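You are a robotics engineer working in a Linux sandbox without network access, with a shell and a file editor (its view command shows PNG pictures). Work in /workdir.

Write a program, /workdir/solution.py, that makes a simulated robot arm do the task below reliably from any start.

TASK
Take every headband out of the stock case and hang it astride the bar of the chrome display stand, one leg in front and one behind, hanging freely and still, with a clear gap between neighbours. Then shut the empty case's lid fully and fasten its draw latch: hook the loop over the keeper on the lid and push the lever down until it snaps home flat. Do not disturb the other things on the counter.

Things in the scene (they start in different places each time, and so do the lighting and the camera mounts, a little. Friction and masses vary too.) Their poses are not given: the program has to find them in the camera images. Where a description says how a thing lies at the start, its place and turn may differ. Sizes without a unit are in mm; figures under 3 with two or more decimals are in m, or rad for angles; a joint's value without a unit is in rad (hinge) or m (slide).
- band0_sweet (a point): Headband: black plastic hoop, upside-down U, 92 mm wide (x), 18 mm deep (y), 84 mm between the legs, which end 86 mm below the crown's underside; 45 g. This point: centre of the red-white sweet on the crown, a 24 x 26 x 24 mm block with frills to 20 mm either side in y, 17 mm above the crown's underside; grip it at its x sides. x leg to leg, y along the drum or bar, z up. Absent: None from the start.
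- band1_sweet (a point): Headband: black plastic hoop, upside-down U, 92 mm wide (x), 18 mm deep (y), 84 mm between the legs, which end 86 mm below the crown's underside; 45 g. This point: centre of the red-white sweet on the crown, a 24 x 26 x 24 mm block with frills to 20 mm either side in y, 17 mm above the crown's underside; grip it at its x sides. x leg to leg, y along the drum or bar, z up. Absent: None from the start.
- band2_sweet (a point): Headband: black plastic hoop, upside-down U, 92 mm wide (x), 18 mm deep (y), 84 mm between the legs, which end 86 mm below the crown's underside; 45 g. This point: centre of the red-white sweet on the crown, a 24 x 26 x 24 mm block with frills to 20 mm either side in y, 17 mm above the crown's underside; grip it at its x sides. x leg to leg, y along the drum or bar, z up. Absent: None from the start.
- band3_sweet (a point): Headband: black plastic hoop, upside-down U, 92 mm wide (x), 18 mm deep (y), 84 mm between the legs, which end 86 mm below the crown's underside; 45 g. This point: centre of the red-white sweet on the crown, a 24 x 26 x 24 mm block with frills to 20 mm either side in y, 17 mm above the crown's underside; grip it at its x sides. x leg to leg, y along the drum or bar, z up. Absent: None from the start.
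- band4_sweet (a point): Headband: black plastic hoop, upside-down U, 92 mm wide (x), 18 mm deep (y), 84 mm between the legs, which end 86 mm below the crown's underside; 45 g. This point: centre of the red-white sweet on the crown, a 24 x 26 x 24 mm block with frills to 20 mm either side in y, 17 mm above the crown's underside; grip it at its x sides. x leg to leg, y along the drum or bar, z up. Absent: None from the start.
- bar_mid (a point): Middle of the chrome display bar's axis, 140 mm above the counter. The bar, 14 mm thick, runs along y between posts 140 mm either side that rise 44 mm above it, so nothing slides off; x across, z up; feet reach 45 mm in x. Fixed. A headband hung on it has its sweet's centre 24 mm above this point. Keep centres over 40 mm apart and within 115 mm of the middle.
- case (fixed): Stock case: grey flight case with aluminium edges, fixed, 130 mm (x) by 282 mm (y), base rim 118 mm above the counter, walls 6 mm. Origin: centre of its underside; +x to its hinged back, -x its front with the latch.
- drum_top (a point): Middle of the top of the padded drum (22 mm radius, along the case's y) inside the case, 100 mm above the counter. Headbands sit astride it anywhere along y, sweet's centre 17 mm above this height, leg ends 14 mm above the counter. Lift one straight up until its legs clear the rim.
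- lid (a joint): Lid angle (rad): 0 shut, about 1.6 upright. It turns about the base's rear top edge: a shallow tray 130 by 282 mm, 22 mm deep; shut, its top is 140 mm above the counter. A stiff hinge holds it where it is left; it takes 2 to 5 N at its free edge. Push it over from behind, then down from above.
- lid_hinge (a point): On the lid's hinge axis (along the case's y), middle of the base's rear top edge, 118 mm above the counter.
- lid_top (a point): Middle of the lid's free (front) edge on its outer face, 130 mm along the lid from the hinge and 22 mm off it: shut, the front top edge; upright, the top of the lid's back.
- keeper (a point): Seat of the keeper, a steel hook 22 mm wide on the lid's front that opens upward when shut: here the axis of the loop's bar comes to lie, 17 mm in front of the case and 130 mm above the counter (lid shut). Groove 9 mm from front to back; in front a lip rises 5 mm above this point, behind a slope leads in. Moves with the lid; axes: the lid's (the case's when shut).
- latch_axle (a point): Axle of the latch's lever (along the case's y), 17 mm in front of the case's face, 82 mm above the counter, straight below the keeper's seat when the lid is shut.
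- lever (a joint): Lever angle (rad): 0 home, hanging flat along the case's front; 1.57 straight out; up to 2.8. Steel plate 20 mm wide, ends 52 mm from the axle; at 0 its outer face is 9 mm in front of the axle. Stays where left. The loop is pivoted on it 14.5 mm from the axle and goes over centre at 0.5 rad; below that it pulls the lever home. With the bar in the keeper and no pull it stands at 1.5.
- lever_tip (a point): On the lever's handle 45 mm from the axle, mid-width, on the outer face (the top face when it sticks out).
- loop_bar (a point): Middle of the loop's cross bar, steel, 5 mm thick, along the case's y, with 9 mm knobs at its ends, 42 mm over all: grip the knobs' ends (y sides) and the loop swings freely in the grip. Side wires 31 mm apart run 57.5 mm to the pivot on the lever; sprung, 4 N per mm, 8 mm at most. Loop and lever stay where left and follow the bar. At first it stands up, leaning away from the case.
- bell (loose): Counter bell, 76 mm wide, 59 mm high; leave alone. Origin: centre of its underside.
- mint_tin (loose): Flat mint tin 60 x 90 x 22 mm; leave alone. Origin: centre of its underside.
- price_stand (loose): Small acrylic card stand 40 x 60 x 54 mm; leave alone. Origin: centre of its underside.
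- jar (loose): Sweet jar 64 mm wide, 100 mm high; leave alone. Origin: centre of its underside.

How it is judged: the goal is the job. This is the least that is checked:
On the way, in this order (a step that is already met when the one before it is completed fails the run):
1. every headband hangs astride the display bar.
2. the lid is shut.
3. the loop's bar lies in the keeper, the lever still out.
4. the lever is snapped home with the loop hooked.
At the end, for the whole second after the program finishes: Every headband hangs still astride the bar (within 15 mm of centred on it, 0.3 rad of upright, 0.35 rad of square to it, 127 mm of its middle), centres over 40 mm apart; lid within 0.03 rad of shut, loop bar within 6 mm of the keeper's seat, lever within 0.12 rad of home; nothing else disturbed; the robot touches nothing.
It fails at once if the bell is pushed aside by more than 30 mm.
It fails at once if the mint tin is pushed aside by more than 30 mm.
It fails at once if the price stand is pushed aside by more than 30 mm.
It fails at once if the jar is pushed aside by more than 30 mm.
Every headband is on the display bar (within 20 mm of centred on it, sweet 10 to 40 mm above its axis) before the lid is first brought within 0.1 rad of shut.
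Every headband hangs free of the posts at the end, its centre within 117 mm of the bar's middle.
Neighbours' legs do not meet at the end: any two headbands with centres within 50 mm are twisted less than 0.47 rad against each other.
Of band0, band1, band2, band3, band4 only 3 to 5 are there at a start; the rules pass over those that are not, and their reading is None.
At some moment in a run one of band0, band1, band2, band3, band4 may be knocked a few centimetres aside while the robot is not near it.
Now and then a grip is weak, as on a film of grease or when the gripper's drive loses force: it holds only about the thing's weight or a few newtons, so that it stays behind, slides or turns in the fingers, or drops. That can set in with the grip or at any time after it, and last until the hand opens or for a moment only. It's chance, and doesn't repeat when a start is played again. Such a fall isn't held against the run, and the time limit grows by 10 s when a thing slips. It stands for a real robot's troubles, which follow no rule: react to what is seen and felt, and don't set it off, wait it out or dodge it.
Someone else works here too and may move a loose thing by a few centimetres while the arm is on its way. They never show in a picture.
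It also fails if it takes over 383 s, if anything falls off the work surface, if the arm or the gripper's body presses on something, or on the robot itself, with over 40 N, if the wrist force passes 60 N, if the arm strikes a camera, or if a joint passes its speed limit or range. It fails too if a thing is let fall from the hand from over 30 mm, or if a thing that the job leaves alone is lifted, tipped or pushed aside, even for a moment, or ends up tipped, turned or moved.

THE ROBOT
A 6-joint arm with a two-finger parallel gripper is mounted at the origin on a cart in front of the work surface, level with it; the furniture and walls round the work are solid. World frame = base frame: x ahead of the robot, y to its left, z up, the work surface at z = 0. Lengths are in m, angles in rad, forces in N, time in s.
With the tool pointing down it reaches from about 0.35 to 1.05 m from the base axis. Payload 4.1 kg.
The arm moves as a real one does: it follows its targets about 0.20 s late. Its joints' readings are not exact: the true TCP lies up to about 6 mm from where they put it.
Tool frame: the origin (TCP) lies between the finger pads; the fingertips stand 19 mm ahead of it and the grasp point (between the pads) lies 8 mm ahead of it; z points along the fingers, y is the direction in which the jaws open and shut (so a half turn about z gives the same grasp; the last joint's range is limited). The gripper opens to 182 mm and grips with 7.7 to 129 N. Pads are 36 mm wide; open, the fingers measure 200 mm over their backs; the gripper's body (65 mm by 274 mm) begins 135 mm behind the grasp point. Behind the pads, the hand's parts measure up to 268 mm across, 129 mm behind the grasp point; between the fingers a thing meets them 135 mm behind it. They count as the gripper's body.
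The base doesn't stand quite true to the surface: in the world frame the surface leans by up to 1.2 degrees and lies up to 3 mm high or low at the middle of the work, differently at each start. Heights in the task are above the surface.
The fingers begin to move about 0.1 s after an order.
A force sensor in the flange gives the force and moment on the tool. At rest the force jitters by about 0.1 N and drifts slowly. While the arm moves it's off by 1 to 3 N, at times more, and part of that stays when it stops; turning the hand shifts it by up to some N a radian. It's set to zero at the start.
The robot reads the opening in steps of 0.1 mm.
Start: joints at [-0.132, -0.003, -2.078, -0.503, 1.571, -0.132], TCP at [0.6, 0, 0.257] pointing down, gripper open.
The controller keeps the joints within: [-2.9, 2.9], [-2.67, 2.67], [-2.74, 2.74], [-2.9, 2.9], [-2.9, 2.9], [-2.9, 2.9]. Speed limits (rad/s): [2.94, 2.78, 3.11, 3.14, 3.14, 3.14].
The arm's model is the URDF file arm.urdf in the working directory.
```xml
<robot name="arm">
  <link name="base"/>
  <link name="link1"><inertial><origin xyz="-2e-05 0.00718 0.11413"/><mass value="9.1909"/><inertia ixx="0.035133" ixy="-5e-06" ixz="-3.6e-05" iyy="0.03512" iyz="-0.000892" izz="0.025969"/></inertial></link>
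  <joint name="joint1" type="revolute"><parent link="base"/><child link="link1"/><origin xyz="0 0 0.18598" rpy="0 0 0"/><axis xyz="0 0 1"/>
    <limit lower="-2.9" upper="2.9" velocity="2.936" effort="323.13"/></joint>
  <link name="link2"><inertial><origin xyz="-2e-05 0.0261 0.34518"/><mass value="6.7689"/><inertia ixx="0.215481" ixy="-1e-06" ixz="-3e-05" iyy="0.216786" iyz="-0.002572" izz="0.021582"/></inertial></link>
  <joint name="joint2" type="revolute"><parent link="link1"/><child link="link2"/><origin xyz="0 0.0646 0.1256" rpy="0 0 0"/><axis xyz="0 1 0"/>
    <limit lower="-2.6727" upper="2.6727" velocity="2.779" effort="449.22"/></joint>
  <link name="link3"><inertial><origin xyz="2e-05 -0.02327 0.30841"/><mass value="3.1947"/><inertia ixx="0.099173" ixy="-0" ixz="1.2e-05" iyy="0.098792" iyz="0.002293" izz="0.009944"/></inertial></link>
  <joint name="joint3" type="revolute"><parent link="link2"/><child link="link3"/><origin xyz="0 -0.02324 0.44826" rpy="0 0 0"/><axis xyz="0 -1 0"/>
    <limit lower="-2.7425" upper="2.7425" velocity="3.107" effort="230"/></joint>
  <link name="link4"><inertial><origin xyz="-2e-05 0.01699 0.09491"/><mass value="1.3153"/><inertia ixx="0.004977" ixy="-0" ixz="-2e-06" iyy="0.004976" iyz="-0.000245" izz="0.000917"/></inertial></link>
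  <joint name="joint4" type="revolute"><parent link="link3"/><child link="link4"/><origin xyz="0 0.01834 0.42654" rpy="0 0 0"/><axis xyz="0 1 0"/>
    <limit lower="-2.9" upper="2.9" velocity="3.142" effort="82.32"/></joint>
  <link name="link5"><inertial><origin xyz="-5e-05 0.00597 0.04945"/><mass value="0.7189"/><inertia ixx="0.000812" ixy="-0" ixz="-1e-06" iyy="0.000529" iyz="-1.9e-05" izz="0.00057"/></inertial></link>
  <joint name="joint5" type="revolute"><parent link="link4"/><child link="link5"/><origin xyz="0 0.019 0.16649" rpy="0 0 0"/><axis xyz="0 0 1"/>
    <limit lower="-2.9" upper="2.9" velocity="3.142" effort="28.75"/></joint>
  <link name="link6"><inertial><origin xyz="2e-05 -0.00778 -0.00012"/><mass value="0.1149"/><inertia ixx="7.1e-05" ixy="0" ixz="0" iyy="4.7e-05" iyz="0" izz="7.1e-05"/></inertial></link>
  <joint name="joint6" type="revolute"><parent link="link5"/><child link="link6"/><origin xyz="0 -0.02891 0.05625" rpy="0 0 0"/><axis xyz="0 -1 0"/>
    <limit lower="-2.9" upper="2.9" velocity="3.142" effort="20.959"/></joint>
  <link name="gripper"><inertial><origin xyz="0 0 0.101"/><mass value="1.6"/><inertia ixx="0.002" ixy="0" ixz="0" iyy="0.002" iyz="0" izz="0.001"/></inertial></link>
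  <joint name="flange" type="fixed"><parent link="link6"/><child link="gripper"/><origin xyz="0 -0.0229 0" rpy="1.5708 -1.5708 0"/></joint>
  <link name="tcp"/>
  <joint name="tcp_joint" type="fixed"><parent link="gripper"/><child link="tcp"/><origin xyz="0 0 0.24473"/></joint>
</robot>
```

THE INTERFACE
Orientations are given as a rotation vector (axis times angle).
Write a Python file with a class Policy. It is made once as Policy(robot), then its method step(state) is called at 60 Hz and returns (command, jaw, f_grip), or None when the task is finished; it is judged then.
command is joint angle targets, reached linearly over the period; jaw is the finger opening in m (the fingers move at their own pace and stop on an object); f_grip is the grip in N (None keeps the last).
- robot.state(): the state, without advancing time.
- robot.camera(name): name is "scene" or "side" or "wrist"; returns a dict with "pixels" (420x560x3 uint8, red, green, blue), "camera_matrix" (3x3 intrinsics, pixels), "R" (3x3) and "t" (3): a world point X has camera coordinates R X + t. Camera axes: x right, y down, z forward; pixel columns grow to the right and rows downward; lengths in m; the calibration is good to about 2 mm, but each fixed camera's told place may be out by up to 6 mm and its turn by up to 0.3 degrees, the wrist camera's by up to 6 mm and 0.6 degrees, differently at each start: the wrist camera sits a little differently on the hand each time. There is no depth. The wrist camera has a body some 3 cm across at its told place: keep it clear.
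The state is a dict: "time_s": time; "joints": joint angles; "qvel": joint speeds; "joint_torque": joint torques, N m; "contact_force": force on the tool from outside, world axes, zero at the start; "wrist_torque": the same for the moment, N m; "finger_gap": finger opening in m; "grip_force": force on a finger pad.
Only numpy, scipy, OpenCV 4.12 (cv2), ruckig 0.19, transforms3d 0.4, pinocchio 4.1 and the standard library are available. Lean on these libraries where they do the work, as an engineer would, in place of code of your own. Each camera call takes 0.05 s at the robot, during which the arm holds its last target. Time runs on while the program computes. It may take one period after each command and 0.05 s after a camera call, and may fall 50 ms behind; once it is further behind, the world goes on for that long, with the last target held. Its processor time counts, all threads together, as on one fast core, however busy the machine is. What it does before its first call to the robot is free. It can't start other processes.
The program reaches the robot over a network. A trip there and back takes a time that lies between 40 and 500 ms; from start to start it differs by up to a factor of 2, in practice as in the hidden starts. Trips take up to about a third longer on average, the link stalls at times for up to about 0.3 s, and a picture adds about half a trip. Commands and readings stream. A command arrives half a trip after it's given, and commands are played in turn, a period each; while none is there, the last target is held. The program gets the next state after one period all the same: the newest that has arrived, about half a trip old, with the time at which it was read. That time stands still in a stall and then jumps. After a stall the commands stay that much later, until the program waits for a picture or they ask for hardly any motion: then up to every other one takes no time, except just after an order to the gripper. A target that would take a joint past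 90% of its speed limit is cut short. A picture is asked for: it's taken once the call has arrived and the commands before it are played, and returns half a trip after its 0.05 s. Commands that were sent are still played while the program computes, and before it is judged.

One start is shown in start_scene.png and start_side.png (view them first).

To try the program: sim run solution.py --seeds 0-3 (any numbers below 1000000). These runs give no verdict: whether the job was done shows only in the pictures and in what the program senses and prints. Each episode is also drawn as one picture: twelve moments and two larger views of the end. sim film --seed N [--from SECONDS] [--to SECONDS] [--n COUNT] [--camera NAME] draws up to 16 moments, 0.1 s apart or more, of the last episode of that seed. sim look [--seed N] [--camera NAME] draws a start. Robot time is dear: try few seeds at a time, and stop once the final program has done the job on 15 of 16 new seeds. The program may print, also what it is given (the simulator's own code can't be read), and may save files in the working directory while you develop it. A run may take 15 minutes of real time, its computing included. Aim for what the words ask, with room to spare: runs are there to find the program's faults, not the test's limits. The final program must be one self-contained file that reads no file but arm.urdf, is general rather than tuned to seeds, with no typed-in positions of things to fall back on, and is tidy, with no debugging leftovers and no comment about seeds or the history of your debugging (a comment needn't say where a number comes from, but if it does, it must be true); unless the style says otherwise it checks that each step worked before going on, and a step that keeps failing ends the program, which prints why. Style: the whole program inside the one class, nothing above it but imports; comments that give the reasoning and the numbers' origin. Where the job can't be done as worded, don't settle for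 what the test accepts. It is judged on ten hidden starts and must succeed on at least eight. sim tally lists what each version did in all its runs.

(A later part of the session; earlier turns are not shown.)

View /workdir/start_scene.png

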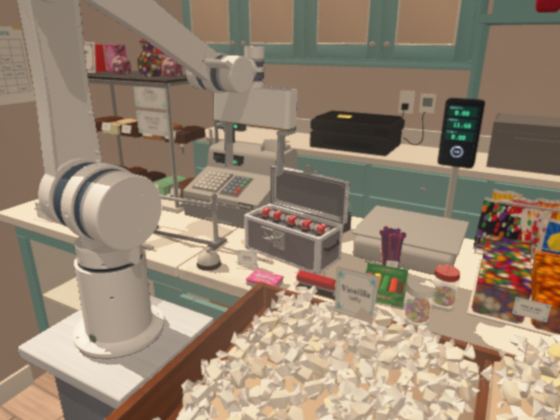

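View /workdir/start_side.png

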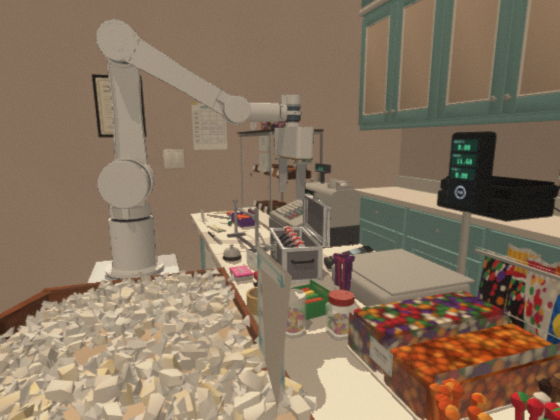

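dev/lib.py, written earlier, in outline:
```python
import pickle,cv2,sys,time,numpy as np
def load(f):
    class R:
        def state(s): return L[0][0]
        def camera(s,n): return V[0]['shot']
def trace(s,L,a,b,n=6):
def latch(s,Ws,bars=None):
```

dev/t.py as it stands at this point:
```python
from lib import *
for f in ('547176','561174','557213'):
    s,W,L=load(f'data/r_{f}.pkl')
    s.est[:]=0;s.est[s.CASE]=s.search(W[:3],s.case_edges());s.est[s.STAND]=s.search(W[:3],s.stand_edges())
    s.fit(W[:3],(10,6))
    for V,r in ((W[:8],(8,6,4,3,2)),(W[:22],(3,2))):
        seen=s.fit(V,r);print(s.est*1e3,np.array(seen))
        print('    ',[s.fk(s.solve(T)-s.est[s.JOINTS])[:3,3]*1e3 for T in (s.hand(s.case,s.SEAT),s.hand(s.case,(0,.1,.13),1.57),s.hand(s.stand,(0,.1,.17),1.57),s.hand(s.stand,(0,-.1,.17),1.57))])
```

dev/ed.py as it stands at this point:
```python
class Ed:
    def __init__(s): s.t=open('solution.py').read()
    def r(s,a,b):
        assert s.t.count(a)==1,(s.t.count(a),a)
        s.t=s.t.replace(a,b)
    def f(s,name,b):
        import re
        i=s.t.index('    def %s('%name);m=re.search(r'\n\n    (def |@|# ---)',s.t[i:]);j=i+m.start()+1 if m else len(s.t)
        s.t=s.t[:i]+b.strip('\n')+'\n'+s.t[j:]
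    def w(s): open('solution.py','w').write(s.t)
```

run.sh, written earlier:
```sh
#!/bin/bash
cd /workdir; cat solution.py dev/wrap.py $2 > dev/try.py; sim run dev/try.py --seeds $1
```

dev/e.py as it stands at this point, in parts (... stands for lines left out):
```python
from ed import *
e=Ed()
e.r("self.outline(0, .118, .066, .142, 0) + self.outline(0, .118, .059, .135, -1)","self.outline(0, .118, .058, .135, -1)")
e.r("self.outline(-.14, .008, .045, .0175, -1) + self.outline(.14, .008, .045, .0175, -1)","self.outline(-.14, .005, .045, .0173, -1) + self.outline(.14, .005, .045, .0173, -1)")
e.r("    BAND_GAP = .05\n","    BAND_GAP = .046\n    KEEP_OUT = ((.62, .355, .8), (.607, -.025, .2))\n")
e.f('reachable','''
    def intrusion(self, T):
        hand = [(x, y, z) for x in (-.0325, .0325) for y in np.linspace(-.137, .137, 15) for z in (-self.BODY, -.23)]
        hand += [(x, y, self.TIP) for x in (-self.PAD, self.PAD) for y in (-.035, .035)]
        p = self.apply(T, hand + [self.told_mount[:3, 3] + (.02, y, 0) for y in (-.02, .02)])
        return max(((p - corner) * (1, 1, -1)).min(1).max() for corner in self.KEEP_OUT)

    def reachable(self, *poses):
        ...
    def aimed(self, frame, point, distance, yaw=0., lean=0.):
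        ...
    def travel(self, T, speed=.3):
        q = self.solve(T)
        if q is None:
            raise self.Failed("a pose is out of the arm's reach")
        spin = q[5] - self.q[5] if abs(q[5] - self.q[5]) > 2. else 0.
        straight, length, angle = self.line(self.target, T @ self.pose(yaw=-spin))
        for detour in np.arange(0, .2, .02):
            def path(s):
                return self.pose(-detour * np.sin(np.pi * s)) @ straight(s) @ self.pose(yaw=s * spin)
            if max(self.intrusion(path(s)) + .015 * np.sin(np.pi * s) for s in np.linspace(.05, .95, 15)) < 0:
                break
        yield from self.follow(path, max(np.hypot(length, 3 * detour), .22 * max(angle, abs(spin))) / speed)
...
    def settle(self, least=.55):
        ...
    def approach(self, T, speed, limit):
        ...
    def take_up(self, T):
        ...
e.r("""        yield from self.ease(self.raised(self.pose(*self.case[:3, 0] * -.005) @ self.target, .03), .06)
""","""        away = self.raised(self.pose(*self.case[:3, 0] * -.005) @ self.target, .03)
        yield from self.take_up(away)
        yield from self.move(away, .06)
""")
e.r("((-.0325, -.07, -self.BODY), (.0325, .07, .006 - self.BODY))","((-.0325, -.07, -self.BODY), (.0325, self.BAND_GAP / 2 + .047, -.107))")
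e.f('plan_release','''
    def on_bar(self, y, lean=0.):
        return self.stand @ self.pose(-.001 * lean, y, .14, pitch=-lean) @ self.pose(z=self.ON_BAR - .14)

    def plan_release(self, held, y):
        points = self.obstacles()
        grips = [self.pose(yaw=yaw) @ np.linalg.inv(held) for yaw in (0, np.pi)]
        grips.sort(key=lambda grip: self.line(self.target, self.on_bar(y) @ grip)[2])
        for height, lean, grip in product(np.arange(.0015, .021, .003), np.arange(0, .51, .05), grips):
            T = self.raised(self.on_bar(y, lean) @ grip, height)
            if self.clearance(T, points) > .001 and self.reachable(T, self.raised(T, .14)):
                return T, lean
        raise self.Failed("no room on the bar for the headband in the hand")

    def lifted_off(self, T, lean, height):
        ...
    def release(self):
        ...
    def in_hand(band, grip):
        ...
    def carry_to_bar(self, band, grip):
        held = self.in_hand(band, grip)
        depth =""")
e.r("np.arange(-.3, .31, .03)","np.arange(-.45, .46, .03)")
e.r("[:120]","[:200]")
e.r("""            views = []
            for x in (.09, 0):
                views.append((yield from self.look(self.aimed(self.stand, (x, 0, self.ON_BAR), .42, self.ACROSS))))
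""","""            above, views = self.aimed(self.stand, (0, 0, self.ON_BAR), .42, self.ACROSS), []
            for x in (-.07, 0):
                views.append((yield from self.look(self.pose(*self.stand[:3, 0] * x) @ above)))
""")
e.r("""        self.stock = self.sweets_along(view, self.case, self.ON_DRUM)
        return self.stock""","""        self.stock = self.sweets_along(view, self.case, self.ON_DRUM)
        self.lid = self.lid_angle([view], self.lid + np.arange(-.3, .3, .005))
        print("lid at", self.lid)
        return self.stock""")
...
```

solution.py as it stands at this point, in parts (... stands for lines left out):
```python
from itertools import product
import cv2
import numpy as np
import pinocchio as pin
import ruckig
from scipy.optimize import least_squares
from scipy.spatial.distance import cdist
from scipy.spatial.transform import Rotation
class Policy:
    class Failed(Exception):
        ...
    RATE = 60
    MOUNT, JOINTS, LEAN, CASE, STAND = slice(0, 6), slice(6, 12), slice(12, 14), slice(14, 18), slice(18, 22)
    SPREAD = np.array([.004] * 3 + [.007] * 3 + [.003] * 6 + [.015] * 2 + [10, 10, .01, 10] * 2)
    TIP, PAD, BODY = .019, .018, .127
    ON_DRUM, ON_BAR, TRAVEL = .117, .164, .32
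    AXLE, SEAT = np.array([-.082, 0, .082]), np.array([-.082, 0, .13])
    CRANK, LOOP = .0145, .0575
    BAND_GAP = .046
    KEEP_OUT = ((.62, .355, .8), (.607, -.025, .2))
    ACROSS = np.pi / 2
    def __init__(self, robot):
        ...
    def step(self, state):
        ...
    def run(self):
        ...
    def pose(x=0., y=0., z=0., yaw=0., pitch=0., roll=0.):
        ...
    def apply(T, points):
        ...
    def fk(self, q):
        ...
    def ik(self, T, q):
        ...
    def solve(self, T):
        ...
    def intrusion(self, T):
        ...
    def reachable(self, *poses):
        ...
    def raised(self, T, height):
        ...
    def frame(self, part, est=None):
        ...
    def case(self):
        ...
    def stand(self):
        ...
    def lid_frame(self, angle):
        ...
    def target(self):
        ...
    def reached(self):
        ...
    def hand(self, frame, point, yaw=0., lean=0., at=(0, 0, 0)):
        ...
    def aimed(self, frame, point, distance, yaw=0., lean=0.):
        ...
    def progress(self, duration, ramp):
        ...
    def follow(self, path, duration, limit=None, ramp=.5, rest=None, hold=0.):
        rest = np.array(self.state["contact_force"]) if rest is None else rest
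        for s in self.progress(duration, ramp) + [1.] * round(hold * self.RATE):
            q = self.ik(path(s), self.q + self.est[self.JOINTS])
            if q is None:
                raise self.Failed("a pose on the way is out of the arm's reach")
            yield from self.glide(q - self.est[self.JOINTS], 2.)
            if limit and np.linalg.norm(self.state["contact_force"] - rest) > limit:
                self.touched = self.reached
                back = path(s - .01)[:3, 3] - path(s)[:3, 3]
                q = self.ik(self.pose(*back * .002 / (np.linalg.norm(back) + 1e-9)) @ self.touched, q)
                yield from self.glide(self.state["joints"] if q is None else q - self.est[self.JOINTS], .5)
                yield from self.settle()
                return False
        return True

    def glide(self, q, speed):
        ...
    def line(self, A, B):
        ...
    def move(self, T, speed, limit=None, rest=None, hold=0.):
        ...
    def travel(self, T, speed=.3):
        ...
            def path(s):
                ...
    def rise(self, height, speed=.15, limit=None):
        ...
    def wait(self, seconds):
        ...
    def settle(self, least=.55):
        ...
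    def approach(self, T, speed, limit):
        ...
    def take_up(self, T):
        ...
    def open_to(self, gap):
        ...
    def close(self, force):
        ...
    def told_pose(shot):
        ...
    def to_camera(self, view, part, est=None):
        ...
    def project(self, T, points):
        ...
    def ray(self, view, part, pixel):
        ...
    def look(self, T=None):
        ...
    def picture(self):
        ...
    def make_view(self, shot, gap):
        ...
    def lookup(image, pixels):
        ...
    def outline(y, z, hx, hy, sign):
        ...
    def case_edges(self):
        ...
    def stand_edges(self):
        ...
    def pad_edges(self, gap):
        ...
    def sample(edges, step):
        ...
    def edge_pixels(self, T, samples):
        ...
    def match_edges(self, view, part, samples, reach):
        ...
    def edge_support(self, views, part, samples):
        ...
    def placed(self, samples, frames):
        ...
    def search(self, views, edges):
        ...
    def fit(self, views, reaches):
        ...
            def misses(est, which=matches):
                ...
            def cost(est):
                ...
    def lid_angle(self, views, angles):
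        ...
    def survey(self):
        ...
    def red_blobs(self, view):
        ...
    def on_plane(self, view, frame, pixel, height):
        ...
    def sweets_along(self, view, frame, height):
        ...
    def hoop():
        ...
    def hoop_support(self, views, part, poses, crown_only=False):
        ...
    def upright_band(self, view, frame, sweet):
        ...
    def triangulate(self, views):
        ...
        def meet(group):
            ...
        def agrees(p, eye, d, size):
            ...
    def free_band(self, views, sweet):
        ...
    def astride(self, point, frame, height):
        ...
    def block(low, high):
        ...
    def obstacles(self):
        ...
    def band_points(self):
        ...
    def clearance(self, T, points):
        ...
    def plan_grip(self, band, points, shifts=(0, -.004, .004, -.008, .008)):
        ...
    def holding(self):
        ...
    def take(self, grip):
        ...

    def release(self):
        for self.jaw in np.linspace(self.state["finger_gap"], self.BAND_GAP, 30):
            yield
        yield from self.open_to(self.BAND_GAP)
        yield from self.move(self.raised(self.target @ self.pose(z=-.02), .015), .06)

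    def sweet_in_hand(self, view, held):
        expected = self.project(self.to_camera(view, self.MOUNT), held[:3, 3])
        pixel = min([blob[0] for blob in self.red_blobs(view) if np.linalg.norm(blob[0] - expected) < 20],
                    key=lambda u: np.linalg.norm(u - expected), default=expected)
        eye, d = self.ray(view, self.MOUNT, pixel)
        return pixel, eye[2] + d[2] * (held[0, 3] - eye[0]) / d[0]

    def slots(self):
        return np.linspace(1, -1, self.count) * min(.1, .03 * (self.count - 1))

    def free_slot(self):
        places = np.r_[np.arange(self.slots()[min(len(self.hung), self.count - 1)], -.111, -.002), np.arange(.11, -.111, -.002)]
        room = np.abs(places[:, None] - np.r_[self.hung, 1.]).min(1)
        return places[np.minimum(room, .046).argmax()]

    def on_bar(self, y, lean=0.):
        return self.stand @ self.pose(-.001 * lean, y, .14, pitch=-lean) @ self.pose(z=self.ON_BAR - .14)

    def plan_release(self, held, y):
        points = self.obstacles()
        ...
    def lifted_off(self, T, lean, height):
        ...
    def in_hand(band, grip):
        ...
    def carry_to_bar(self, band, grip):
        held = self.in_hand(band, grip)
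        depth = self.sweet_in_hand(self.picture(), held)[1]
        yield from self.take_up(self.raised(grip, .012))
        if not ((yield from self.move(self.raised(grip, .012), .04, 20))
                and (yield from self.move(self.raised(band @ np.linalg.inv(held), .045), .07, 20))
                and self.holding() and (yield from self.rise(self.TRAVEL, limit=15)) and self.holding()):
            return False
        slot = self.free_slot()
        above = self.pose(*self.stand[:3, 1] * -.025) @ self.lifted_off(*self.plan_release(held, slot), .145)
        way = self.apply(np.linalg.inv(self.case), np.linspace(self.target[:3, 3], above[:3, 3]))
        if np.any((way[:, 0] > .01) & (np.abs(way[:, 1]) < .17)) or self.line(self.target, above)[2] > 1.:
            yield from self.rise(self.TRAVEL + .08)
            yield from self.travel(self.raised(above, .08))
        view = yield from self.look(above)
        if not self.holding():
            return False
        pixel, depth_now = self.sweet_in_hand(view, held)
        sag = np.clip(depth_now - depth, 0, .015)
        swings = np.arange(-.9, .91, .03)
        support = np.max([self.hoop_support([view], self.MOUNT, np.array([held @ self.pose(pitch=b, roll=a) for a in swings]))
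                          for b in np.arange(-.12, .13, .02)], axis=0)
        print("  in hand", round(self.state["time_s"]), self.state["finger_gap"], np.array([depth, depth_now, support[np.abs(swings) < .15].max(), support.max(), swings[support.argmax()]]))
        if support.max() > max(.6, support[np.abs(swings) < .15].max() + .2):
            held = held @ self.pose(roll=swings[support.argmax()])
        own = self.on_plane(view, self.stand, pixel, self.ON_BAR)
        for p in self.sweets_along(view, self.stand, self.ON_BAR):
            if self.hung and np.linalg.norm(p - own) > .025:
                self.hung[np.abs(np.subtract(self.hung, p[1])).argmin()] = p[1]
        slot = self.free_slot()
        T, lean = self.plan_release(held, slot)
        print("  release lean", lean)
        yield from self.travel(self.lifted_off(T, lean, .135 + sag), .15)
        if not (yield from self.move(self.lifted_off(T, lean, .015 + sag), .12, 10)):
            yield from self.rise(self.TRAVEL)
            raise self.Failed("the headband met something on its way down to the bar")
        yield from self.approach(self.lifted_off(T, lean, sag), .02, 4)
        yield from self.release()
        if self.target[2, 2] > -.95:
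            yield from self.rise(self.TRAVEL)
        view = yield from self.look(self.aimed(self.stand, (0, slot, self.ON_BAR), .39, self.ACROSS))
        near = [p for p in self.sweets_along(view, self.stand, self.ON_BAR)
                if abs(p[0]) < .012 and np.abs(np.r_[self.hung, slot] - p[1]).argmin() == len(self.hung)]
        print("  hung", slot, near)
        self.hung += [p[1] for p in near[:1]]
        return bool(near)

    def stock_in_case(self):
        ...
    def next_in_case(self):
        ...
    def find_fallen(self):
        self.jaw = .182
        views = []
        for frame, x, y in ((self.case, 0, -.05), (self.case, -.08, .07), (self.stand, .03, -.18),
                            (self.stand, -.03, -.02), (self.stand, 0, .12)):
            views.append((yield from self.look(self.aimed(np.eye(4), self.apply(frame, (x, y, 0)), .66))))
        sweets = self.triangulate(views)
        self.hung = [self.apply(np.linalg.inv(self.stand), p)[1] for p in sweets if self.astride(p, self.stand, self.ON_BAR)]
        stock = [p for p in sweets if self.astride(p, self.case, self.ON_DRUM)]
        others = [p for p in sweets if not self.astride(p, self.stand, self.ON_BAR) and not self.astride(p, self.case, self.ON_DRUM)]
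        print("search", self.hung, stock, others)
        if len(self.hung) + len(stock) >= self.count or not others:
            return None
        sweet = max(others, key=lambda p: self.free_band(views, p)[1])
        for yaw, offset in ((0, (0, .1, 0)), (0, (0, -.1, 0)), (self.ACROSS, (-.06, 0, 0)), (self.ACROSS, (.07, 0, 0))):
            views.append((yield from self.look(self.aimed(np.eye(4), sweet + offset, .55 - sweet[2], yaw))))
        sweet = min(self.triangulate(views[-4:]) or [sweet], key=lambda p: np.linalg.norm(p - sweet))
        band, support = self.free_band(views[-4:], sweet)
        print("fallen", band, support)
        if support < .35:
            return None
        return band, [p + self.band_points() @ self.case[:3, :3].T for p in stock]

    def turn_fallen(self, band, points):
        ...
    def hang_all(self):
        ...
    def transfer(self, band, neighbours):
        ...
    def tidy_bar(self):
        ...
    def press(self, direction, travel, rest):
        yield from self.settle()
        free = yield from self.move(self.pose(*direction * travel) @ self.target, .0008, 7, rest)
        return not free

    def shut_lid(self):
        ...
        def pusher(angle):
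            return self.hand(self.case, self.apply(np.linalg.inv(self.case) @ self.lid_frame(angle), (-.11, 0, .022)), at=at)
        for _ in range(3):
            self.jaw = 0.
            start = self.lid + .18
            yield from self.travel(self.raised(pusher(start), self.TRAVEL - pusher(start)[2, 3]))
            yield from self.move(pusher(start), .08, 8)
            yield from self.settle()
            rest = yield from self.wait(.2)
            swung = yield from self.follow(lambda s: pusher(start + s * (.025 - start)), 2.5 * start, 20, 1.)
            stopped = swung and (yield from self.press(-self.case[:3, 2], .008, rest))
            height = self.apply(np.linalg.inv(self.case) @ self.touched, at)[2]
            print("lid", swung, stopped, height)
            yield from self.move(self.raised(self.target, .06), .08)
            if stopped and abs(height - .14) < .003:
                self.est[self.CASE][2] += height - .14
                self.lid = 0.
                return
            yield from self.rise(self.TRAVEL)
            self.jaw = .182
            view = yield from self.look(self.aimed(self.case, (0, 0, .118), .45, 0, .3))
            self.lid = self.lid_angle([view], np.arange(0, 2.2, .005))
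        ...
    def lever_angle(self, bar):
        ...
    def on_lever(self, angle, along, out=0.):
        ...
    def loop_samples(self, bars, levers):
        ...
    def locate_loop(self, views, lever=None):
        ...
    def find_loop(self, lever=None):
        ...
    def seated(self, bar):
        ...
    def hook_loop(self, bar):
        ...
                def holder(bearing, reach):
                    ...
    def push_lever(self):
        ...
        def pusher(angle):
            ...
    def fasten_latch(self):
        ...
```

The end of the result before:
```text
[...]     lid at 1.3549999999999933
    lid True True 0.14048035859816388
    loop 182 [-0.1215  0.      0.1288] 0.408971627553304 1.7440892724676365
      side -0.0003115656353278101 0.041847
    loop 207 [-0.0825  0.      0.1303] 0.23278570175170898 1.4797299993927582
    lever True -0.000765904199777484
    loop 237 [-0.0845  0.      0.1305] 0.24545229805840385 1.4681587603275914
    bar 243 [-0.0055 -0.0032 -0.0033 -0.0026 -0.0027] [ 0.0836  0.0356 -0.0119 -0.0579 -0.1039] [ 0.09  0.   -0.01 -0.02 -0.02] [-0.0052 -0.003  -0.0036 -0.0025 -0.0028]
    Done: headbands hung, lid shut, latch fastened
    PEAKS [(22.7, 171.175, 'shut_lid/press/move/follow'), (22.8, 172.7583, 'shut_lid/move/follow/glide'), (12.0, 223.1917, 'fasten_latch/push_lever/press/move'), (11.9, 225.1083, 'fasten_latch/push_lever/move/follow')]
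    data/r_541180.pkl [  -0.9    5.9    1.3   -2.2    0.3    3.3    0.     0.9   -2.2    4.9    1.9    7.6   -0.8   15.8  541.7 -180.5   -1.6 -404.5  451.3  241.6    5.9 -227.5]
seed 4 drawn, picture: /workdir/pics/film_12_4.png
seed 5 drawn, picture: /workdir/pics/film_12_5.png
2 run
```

```bash
cd /workdir; cat > dev/t.py <<'E'
from lib import *
s,W,L=load('data/r_557183.pkl')
for st,q,j,w in [l for l in L if 66<=l[0]['time_s']<=69][::8]:
    s.q=q;s.state=st;print('%.2f'%st['time_s'],s.target[:3,3]*1e3,s.reached[:3,3]*1e3,st['contact_force'],st['wrist_torque']*10,round(s.intrusion(s.reached),3),s.apply(s.reached,(.0325,.137,-.127))*1e3,round(st['grip_force']))
z=lambda w: cv2.resize(w['rgb'][20:320,130:430],None,fx=2,fy=2)
ims=[z(W[i]) for i in (9,10,11,13,14)]
s,W,L=load('data/r_541180.pkl')
for w in W:
    if w['who'] in('next_in_case','stock_in_case','survey'): print(w['who'],w['t'],s.lid_angle([w],np.arange(1.2,1.9,.005)))
ims+=[z(w) for w in W if w['who'] in ('stock_in_case','tidy_bar')][1:4]
mont(ims,4)
trace(s,L,160,174,30)
E
python3 dev/t.py
```

View /workdir/data/m.png

```text
66.18 [510.2 312.8 323.5] [510.2 312.7 323.4] [ 4.3 -1.1 -0.5] [-0.4 -1.4  0.4] -0.025 [651.7 322.6 449.2] 15
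66.31 [508.4 313.1 323.3] [510.2 312.7 323.4] [ 4.4 -1.4 -0.3] [-0.4 -1.4  0.4] -0.025 [651.7 322.7 449.2] 15
66.42 [500.  314.9 322.6] [510.2 312.8 323.4] [ 4.2 -1.2 -0.2] [-0.4 -1.4  0.4] -0.025 [651.7 322.7 449.2] 15
66.58 [485.6 318.2 321.2] [510.1 312.8 323.5] [ 4.4 -1.3 -0.3] [-0.4 -1.4  0.4] -0.025 [651.7 322.8 449.2] 15
66.72 [474.6 322.1 319.6] [509.8 313.5 323.5] [ 4.2 -1.4 -0.7] [-0.7 -1.5  0.5] -0.025 [651.3 323.4 449.3] 15
66.85 [472.7 326.1 318. ] [506.2 315.9 324.8] [ 5.6 -1.   0.3] [-0.2 -2.9  0.4] -0.023 [647.5 325.5 450.9] 15
66.97 [480.8 330.  316.3] [493.6 317.9 323.2] [ 5.1 -2.5 -1.2] [-0.6 -1.7  0.4] -0.023 [634.9 327.6 449.2] 15
67.10 [495.9 333.8 314.8] [480.6 320.7 321.4] [ 4.6 -1.9  0.3] [-0.4 -0.5  0.4] -0.021 [622.  330.6 447.4] 15
67.24 [509.  336.4 313.7] [474.2 324.2 320.1] [ 4.3 -1.4 -2.1] [-0.3 -1.1  0.5] -0.02 [615.5 334.2 446.2] 15
67.39 [513.8 337.3 313.3] [475.  327.  316.9] [ 3.5 -1.6 -1.2] [-0.9 -0.   0.4] -0.017 [616.5 337.1 442.8] 15
67.51 [514.2 337.4 313.3] [483.2 331.2 312.9] [ 4.2 -0.9 -1.3] [-1.5 -1.2  0.4] -0.013 [625.2 341.5 438.1] 15
67.62 [514.2 337.4 311.9] [495.7 337.9 312.7] [5.1 0.5 0.3] [ 0.1 -2.1  0.4] -0.003 [637.6 348.4 438.1] 15
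67.77 [501.8 339.9 314.5] [506.6 339.5 311.4] [ -3.7 -20.4   0.2] [-15.4   3.3 -19.6] -0.002 [648.7 349.7 436.5] 15
67.86 [501.8 339.9 314.5] [509.5 339.1 310.8] [ -6.1 -23.6   0.3] [-18.1   5.5 -22.6] -0.002 [651.8 348.9 435.7] 15
68.04 [501.8 339.9 314.5] [511.4 339.1 310.4] [ -0.9 -27.   -3.4] [-21.2   5.2 -26.8] -0.002 [653.6 348.7 435.6] 15
68.17 [501.8 339.9 314.5] [511.3 339.4 312.7] [ 3.1 -7.  -2.4] [-5.3  0.3 -5.9] -0.002 [653.1 348.8 438.3] 15
68.30 [501.8 339.9 314.5] [511.  339.8 317.1] [ 4.6 -1.5  0.5] [-1.  -1.8 -0.2] -0.003 [651.9 349.  443.6] 15
68.43 [501.8 339.9 314.5] [507.1 339.9 316.6] [ 4.6 -2.1  0.2] [-1.6 -1.5 -1.1] -0.002 [648.2 349.7 442.8] 15
68.58 [501.8 339.9 314.5] [503.9 339.9 315.2] [ 4.6 -5.3  0.3] [-3.8 -2.1 -4.3] -0.001 [645.4 350.2 440.9] 15
68.69 [501.8 339.9 314.5] [503.  339.9 315. ] [ 4.9 -5.8  0.4] [-4.7 -2.3 -5.6] -0.001 [644.7 350.4 440.5] 15
68.84 [501.8 339.9 314.5] [502.6 339.9 314.9] [ 5.  -6.6 -0.1] [-5.2 -2.2 -6.4] -0.001 [644.4 350.4 440.5] 15
68.99 [501.8 339.9 316.5] [502.6 339.9 314.9] [ 4.9 -6.9 -0. ] [-5.2 -2.2 -6.4] -0.001 [644.3 350.4 440.5] 15
survey 2.675 1.2
survey 4.9583 1.5149999999999932
survey 7.0417 1.5199999999999931
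survey 11.525 1.4199999999999953
survey 14.45 1.5099999999999933
survey 17.425 1.3249999999999973
survey 20.7917 1.2
survey 23.9083 1.2
next_in_case 27.6333 1.3149999999999975
next_in_case 52.8833 1.3149999999999975
next_in_case 77.9833 1.3149999999999975
next_in_case 103.3167 1.3149999999999975
next_in_case 128.8 1.5199999999999931
stock_in_case 157.0833 1.3549999999999967
160.00 [101.   -0.  266.9] [104.6  -1.2 312.4] [1.9 0.5 0.9] 0.4 0.0 shut_lid/move/follow/glide
160.50 [101.1  -0.  247.2] [101.3  -0.2 268.1] [0.2 2.  0.1] 0.4 0.0 shut_lid/settle/wait
161.01 [101.1  -0.  247.2] [101.2  -0.2 247.7] [1.1 0.1 0.7] 0.4 0.0 shut_lid/wait
161.50 [ 99.8  -0.  247.4] [101.1  -0.2 247.5] [1.  0.2 0.7] 0.4 0.0 shut_lid/follow/glide
161.99 [ 85.7  -0.  248.7] [ 99.6  -0.1 245.6] [5.1 0.5 4.7] 0.4 2.0 shut_lid/follow/glide
162.51 [ 63.9  -0.  247.1] [ 83.5   0.8 248.1] [ 4.5 -2.3 -1.4] 0.4 1.3 shut_lid/follow/glide
163.00 [ 42.7  -0.  241.2] [ 62.6   2.  246.9] [ 4.  -2.1  0.5] 0.4 1.2 shut_lid/follow/glide
163.45 [ 23.   -0.  231.3] [ 44.5   0.7 241.9] [4.2 2.7 1.2] 0.4 1.2 shut_lid/follow/glide
164.00 [  5.7  -0.  217.8] [ 22.9   0.1 231.2] [2.5 2.4 2.3] 0.4 1.0 shut_lid/follow/glide
164.48 [ -8.7  -0.  201.2] [  6.2   0.1 218.1] [1.8 3.  1.9] 0.4 0.8 shut_lid/follow/glide
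165.00 [-19.5  -0.  182.1] [ -8.7   0.1 201.1] [1.2 2.7 1.2] 0.4 0.6 shut_lid/follow/glide
165.49 [-25.6  -0.  164.8] [-19.1   0.1 183.8] [-0.7  0.1  1.2] 0.4 0.7 shut_lid/follow/glide
165.98 [-26.4  -0.  161.3] [-25.5   0.1 165.2] [0.5 0.4 0.9] 0.4 0.5 shut_lid/follow/glide
166.51 [-26.4  -0.  161.3] [-26.3   0.1 161.4] [-0.1  0.4  1.4] 0.4 0.4 shut_lid/press/settle/wait
166.99 [-26.4  -0.  161. ] [-26.4   0.1 161.3] [0.2 0.3 1.2] 0.4 0.4 shut_lid/press/move/follow/glide
167.49 [-26.4  -0.  160.6] [-26.3   0.1 161. ] [0.7 0.4 0.9] 0.4 0.1 shut_lid/press/move/follow/glide
168.00 [-26.4  -0.  160.2] [-26.3   0.1 160.7] [-0.   0.8  0.4] 0.4 0.1 shut_lid/press/move/follow/glide
168.47 [-26.4  -0.  159.8] [-26.8   0.1 159.9] [1.3 0.2 1.5] 0.4 0.3 shut_lid/press/move/follow/glide
168.95 [-26.4  -0.  159.4] [-26.6   0.1 159.7] [0.6 0.2 0.4] 0.4 0.0 shut_lid/press/move/follow/glide
169.51 [-26.4  -0.  159. ] [-26.3  -0.3 159.5] [-0.1  0.8  1.5] 0.4 0.4 shut_lid/press/move/follow/glide
169.98 [-26.4  -0.  158.6] [-26.1  -0.3 159.3] [-0.3  0.7  1.2] 0.4 0.4 shut_lid/press/move/follow/glide
170.50 [-26.4  -0.  158.2] [-26.1  -0.3 159.1] [1.2 0.8 5.4] 0.4 2.4 shut_lid/press/move/follow/glide
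171.01 [-26.1  -0.3 161. ] [-26.   -0.3 158.9] [-8.7  1.  20.7] 0.4 10.1 shut_lid/press/move/follow/settle/wait
171.50 [-26.1  -0.3 161. ] [-26.   -0.3 158.9] [-8.8  1.3 20.9] 0.4 10.1 shut_lid/press/move/follow/settle
171.99 [-26.1  -0.3 161. ] [-26.   -0.3 158.9] [-8.7  1.  20.8] 0.4 10.1 shut_lid/press/move/follow/settle
172.45 [-26.1  -0.3 161.9] [-26.   -0.3 158.9] [-8.7  1.  20.7] 0.4 10.1 shut_lid/move/follow/glide
173.01 [-26.1  -0.3 197.6] [-27.9  -0.2 159.1] [3.4 0.5 2.5] 0.4 0.9 shut_lid/move/follow/glide
173.51 [-26.2  -0.3 221. ] [-26.5   0.3 198.2] [ 0.7  1.2 -0.5] 0.4 0.0 fasten_latch/find_loop/look/travel/follow/glide
174.00 [-105.5  -29.7  217.4] [-26.6  -1.1 220.7] [ 1.7  0.8 -0. ] 29.5 0.0 fasten_latch/find_loop/look/travel/follow/glide
```

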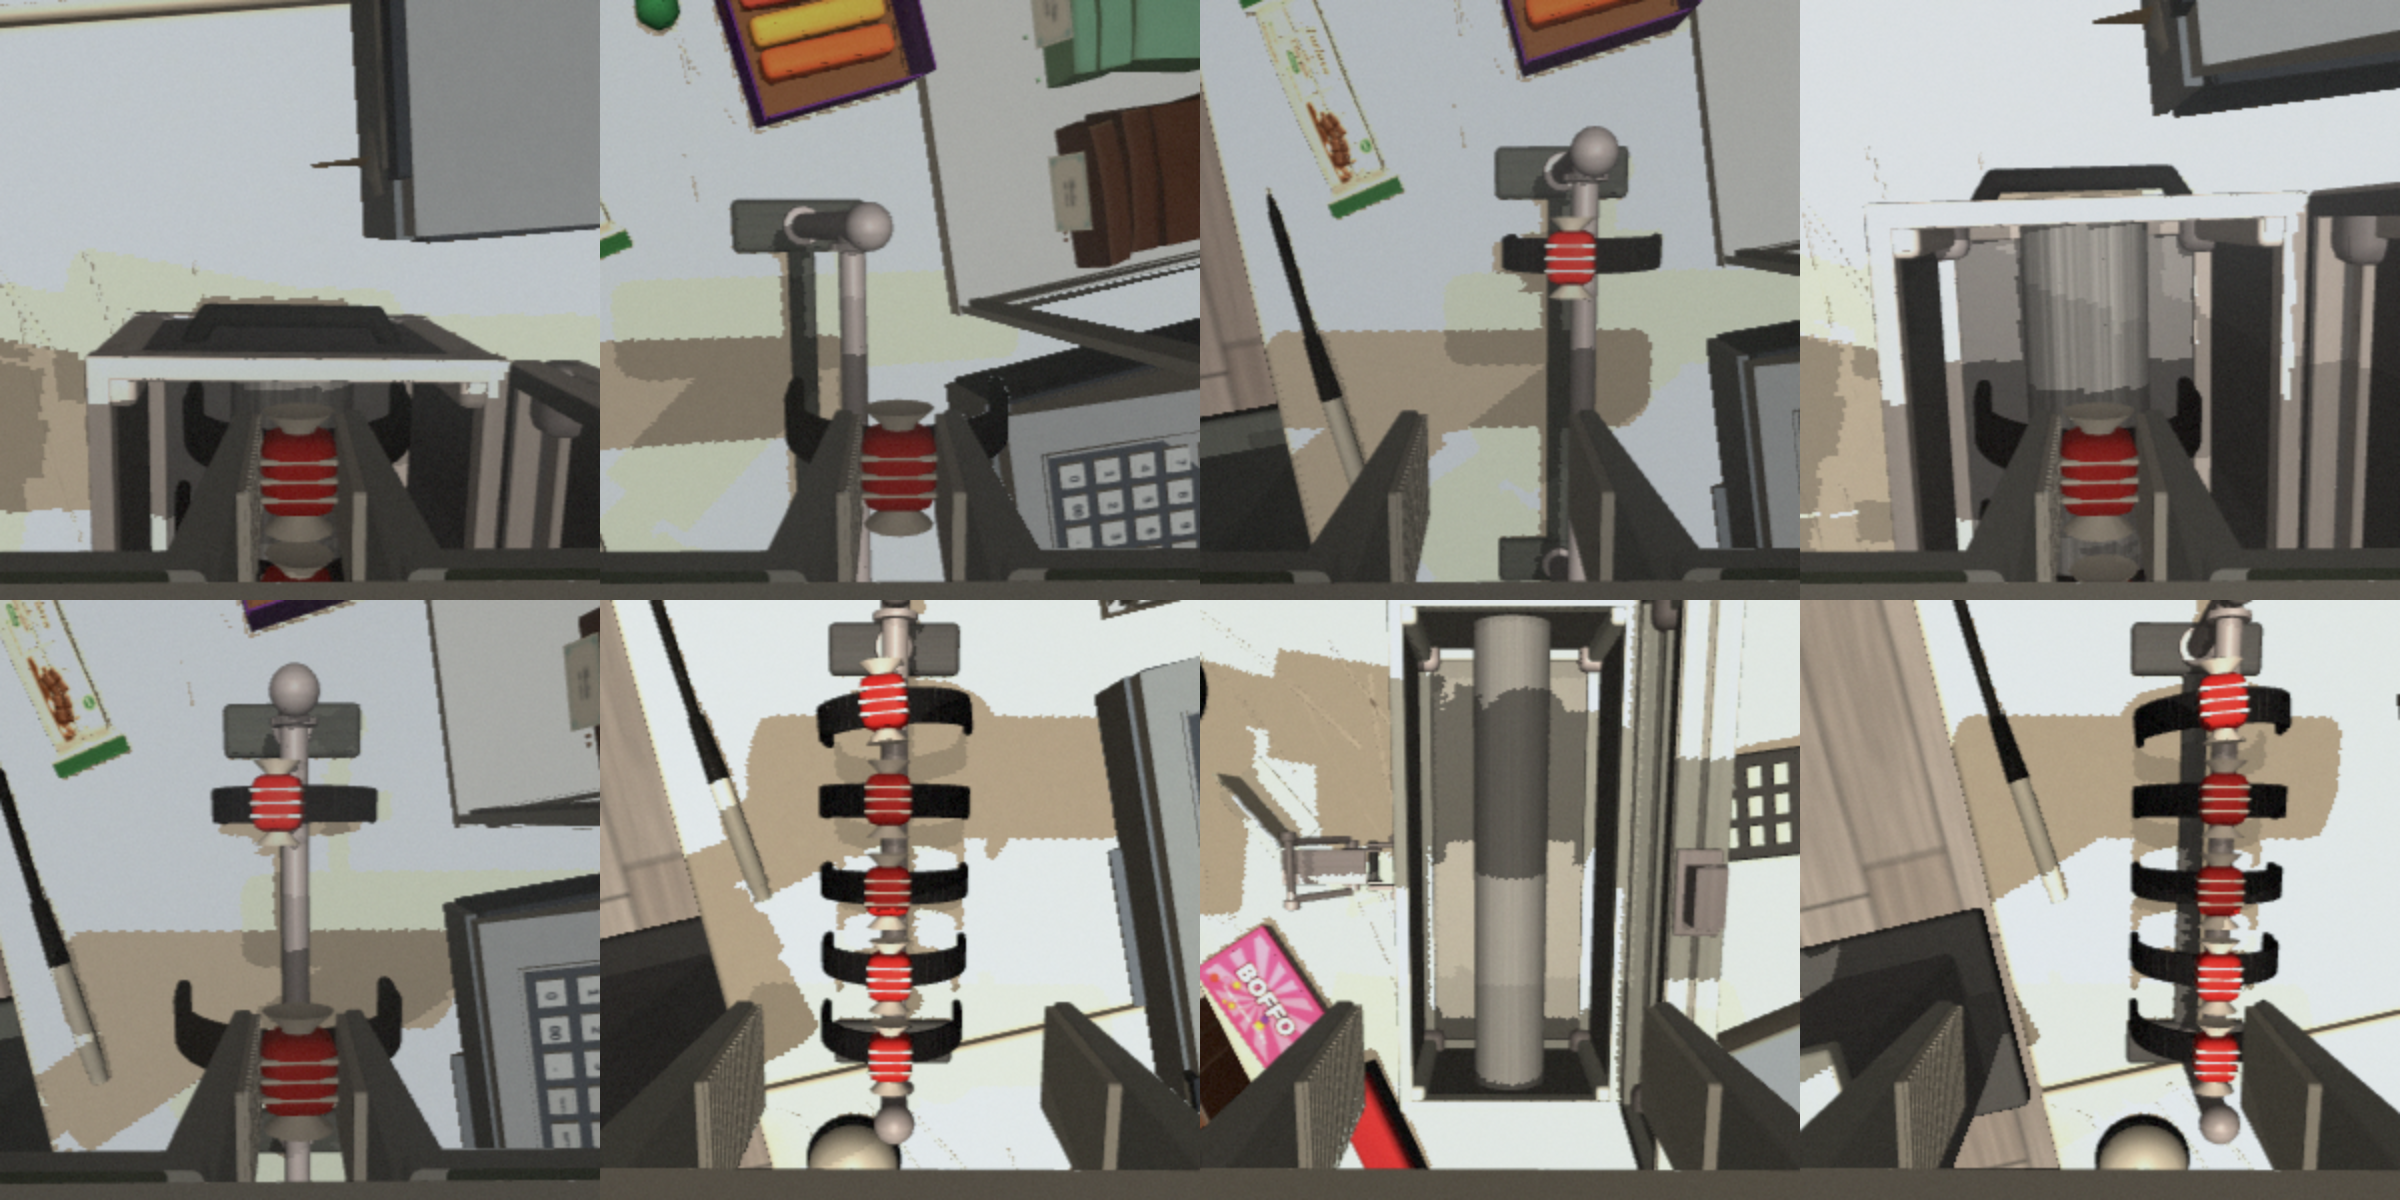

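```bash
cd /workdir; cat > dev/e.py <<'E'
from ed import *
e=Ed()
e.r("((.62, .355, .8), (.607, -.025, .2))","((.6, .333, .8), (.607, -.025, .2))")
e.r("""        p = self.apply(T, hand + [self""","""        p = self.apply(self.pose(0, 0, 0, 0, *-self.est[self.LEAN]) @ T, hand + [self""")
e.r("+ .015 * np.sin(np.pi * s)","+ min(.015, .03 * length) * np.sin(np.pi * s)")
e.r("""q - self.est[self.JOINTS], .5)
                yield from self.settle()
""","""q - self.est[self.JOINTS], .5)
""")
e.f('on_bar','''
    def on_bar(self, y, lean=0.):
        roll = 1.35 * lean
        return self.stand @ self.pose(.035 * np.sin(roll), y, .14 - .035 * np.cos(roll), pitch=-lean) @ self.pose(z=.059)
''')
e.r("np.arange(0, .51, .05), grips","np.arange(0, .61, .03), grips")
e.f('slots','''
    def slots(self):
        n = self.count - 1
        top = min(.1, .03 * n)
        while top > .048 * n - .103 and self.intrusion(self.hand(self.stand, (0, top, .2), self.ACROSS)) > -.004:
            top -= .002
        return np.linspace(top, max(-.104, top - min(.2, .06 * n)), self.count)
''')
e.f('sweet_in_hand','''
    def slid(self, before, after, held):
        T = self.to_camera(after, self.MOUNT)
        distances = np.arange(0, .016, .001)
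        pixels = self.project(T, held[:3, 3] + np.outer(distances, (0, 0, 1)))

        def patch(view, pixel):
            r, g, _ = cv2.split(cv2.getRectSubPix(view["rgb"], (25, 45), tuple(pixel), patchType=cv2.CV_32F))
            return (r - g) / (r + g + 10)
        return distances[np.argmax([cv2.matchTemplate(patch(after, u), patch(before, pixels[0]), cv2.TM_CCOEFF_NORMED)
                                    for u in pixels])]
''')
e.r("depth = self.sweet_in_hand(self.picture(), held)[1]","gripped = self.picture()")
e.r("""        pixel, depth_now = self.sweet_in_hand(view, held)
        sag = np.clip(depth_now - depth, 0, .015)
""","""        sag = self.slid(gripped, view, held)
        held = self.in_hand(band, grip, (self.state["finger_gap"] - .024) / .02)
""")
e.r("np.array([depth, depth_now,","np.array([sag,")
e.r("self.on_plane(view, self.stand, pixel, self.ON_BAR)","self.on_plane(view, self.stand, self.project(self.to_camera(view, self.MOUNT), held[:3, 3]), self.ON_BAR)")
e.f('in_hand','''
    def in_hand(band, grip, askew=0.):
        held = np.linalg.inv(grip) @ band
        squaring = np.cross(held[:3, 0], (0, np.sign(held[1, 0]), 0))
        angle = np.arcsin(np.linalg.norm(squaring)) + 1e-9
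        held[:3, :3] = pin.exp3(squaring / np.sin(angle) * np.clip(angle - askew, 0, angle)) @ held[:3, :3]
        return held
''')
e.r("""        self.lid = self.lid_angle([view], self.lid + np.arange(-.3, .3, .005))
        print("lid at", self.lid)
""","")
e.r("""            self.jaw = .182
            view = yield from self.look(self.aimed(self.case, (0, 0, .118), .45, 0, .3))
            self.lid = self.lid_angle([view], np.arange(0, 2.2, .005))
""","")
e.r(".0008, 7, rest",".0007, 7, rest")
e.w()
E
python3 dev/e.py; cat > dev/t.py <<'E'
from lib import *
import glob
for f in sorted(glob.glob('data/r_*')):
    s,W,L=load(f)
    s.est[:]=0;s.est[s.CASE]=s.search(W[:3],s.case_edges());s.est[s.STAND]=s.search(W[:3],s.stand_edges())
    s.fit(W[:3],(10,6));s.fit(W[:8],(8,6,4,3,2))
    A=np.arange(1.2,2.2,.005)
    e1=[((-.131, -.13, z), (-.131, .13, z), 0., 0) for z in (0, .023)]+[((-.125, y, z), (-.02, y, z), 0., 0) for y in (-.142, .142) for z in (0, .023)]
    e2=[((-.131, -.13, z), (-.131, .13, z), 0., 0) for z in (0,)]+[((-.125, y, 0), (-.02, y, 0), 0., 0) for y in (-.142, .142)]
    for ed in (e1,e2):
        u=s.edge_support(W[:8],np.eye(4),s.placed(s.sample(ed,.01),map(s.lid_frame,A)));k=u.argmax();u2=np.where(abs(A-A[k])>.04,u,0)
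        print(f,'%.3f %.3f | %.3f %.3f'%(A[k],u[k],A[u2.argmax()],u2.max()))
    for w in W[3:6]:
        P=np.array([s.hoop()[1:40:3]+p for p in s.sweets_along(w,s.case,.117)])
        print('   ',len(P),np.percentile(s.lookup(w['rgb'].max(2).astype('f4'),s.project(s.to_camera(w,s.CASE),P)),(10,50,75,90)),np.percentile(w['rgb'][:300].max(2),(5,10,20,30)),end='')
    print()
E
OPENBLAS_NUM_THREADS=1 python3 dev/t.py; dev/run.sh 4
```

```text
data/r_541180.pkl 1.520 0.403 | 1.415 0.270
data/r_541180.pkl 1.525 0.600 | 1.590 0.356
    5 [11.  18.8 24.  26.4] [28. 31. 50. 78.]    5 [15.4 28.5 36.6 41. ] [32. 36. 44. 66.]    5 [13.2 18.4 26.3 31.6] [33. 38. 59. 89.]
data/r_547176.pkl 1.520 0.413 | 1.415 0.280
data/r_547176.pkl 1.525 0.598 | 1.590 0.347
    5 [10.4 19.6 25.9 29.6] [28. 32. 51. 77.]    5 [17.  30.6 37.1 44.9] [31. 36. 41. 62.]    5 [12.  19.3 27.3 31. ] [33. 37. 59. 90.]
data/r_557183.pkl 1.595 0.407 | 1.420 0.357
data/r_557183.pkl 1.595 0.603 | 1.670 0.361
    4 [25.6 30.5 35.2 37.9] [35. 40. 51. 69.]    4 [31.3 36.7 41.4 47. ] [37. 41. 49. 71.]    4 [23.4 29.3 32.2 34.4] [35. 39. 55. 77.]
data/r_557213.pkl 1.620 0.446 | 1.440 0.307
data/r_557213.pkl 1.620 0.643 | 1.695 0.339
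    5 [12.  22.8 27.1 31.7] [44. 48. 59. 77.]    5 [20.4 28.7 44.5 57.7] [47. 50. 56. 74.]    5 [13.5 22.3 27.9 31.4] [45. 49. 61. 79.]
data/r_561174.pkl 1.620 0.466 | 1.450 0.332
data/r_561174.pkl 1.625 0.687 | 1.695 0.413
    3 [ 7.5 15.3 18.3 22.3] [28. 33. 46. 64.]    3 [14.4 22.7 35.6 45.6] [36. 41. 49. 66.]    3 [ 8.  14.4 16.9 18.6] [27. 33. 53. 81.]
seed 4: ran (214.22 s, 2.3 s of it while the program computed)
  peaks (forces smoothed over 0.04 s; joint_speed as a share of its limit): {'wrist_N': 18.92, 'joint_speed': 0.51}
  printed:
    [0.1178 0.1186 0.1192 0.1196]
    4 headbands in the case, lid at 1.59 rad [np.float64(5.25), np.float64(3.4047619047619047)]
    case 27 [0.0001 0.1053 0.117 ] 0.03 3
      grip [ 0.06    0.     -0.9982 -0.0007  0.      0.0117]
      in hand 41 0.024531 [ 0.      0.5355  0.5355 -0.03  ]
      release lean 0.3
      hung 0.03999999999999995 [array([-0.0062,  0.0396,  0.164 ])]
    case 53 [0.0003 0.0576 0.117 ] -0.01 2
      grip [ 0.06    0.     -0.9982 -0.0007  0.      0.0117]
      in hand 66 0.024531 [ 0.      0.4485  0.4485 -0.03  ]
      release lean 0.0
      hung -0.008000000000000035 [array([-0.0014, -0.0084,  0.164 ])]
    case 78 [0.0013 0.0047 0.117 ] 0.01 1
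      grip [ 0.2377 -0.     -0.9713 -0.0033 -0.      0.0135]
      in hand 92 0.025086 [ 0.002  0.427  0.427 -0.06 ]
      release lean 0.0
      hung -0.05600000000000002 [array([-0.0042, -0.0565,  0.164 ])]
    case 103 [ 0.    -0.05   0.117] -0.01 0
      grip [ 0.06    0.     -0.9982 -0.0007 -0.      0.0117]
      in hand 116 0.024531 [ 0.      0.3589  0.3589 -0.03  ]
      release lean 0.0
      hung -0.104 [array([-0.0015, -0.1048,  0.164 ])]
    bar 128 [-0.005  -0.0013 -0.0023 -0.001 ] [ 0.04   -0.0083 -0.0565 -0.1049] [ 0.01 -0.01 -0.02 -0.03] [-0.0043 -0.0007 -0.0022 -0.0003]
    lid True True 0.140499279308269
    loop 155 [-0.1153  0.      0.1338] 0.3702130847507053 1.8954288681212172
      side -7.185158747511702e-05 0.041847
    loop 179 [-0.0828  0.      0.132 ] 0.2252295282151964 1.6326850622972
    lever True -0.0005088018202323574
    loop 206 [-0.0843  0.      0.129 ] 0.20978071954515246 1.3202139343788275
    bar 212 [-0.005  -0.0011 -0.0023 -0.001 ] [ 0.04   -0.0082 -0.0567 -0.1051] [ 0.01 -0.01 -0.02 -0.03] [-0.0044 -0.0006 -0.0021 -0.0005]
    Done: headbands hung, lid shut, latch fastened
    PEAKS [(14.0, 145.75, 'shut_lid/move/follow/glide'), (11.5, 162.45, 'fasten_latch/hook_loop/follow/glide'), (21.1, 166.65, 'fasten_latch/hook_loop/approach/settle'), (12.5, 185.3417, 'fasten_latch/push_lever/follow/glide')]
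    data/r_557183.pkl [   1.     4.    -1.7    8.9   -0.2    6.6   -0.     0.9   -2.3    4.4    0.6    9.3    8.6   -4.2  557.3 -183.1    2.3 -103.9  506.6  306.5    1.2 -165.9]
seed 4 drawn, picture: /workdir/pics/film_13_4.png
1 run
```

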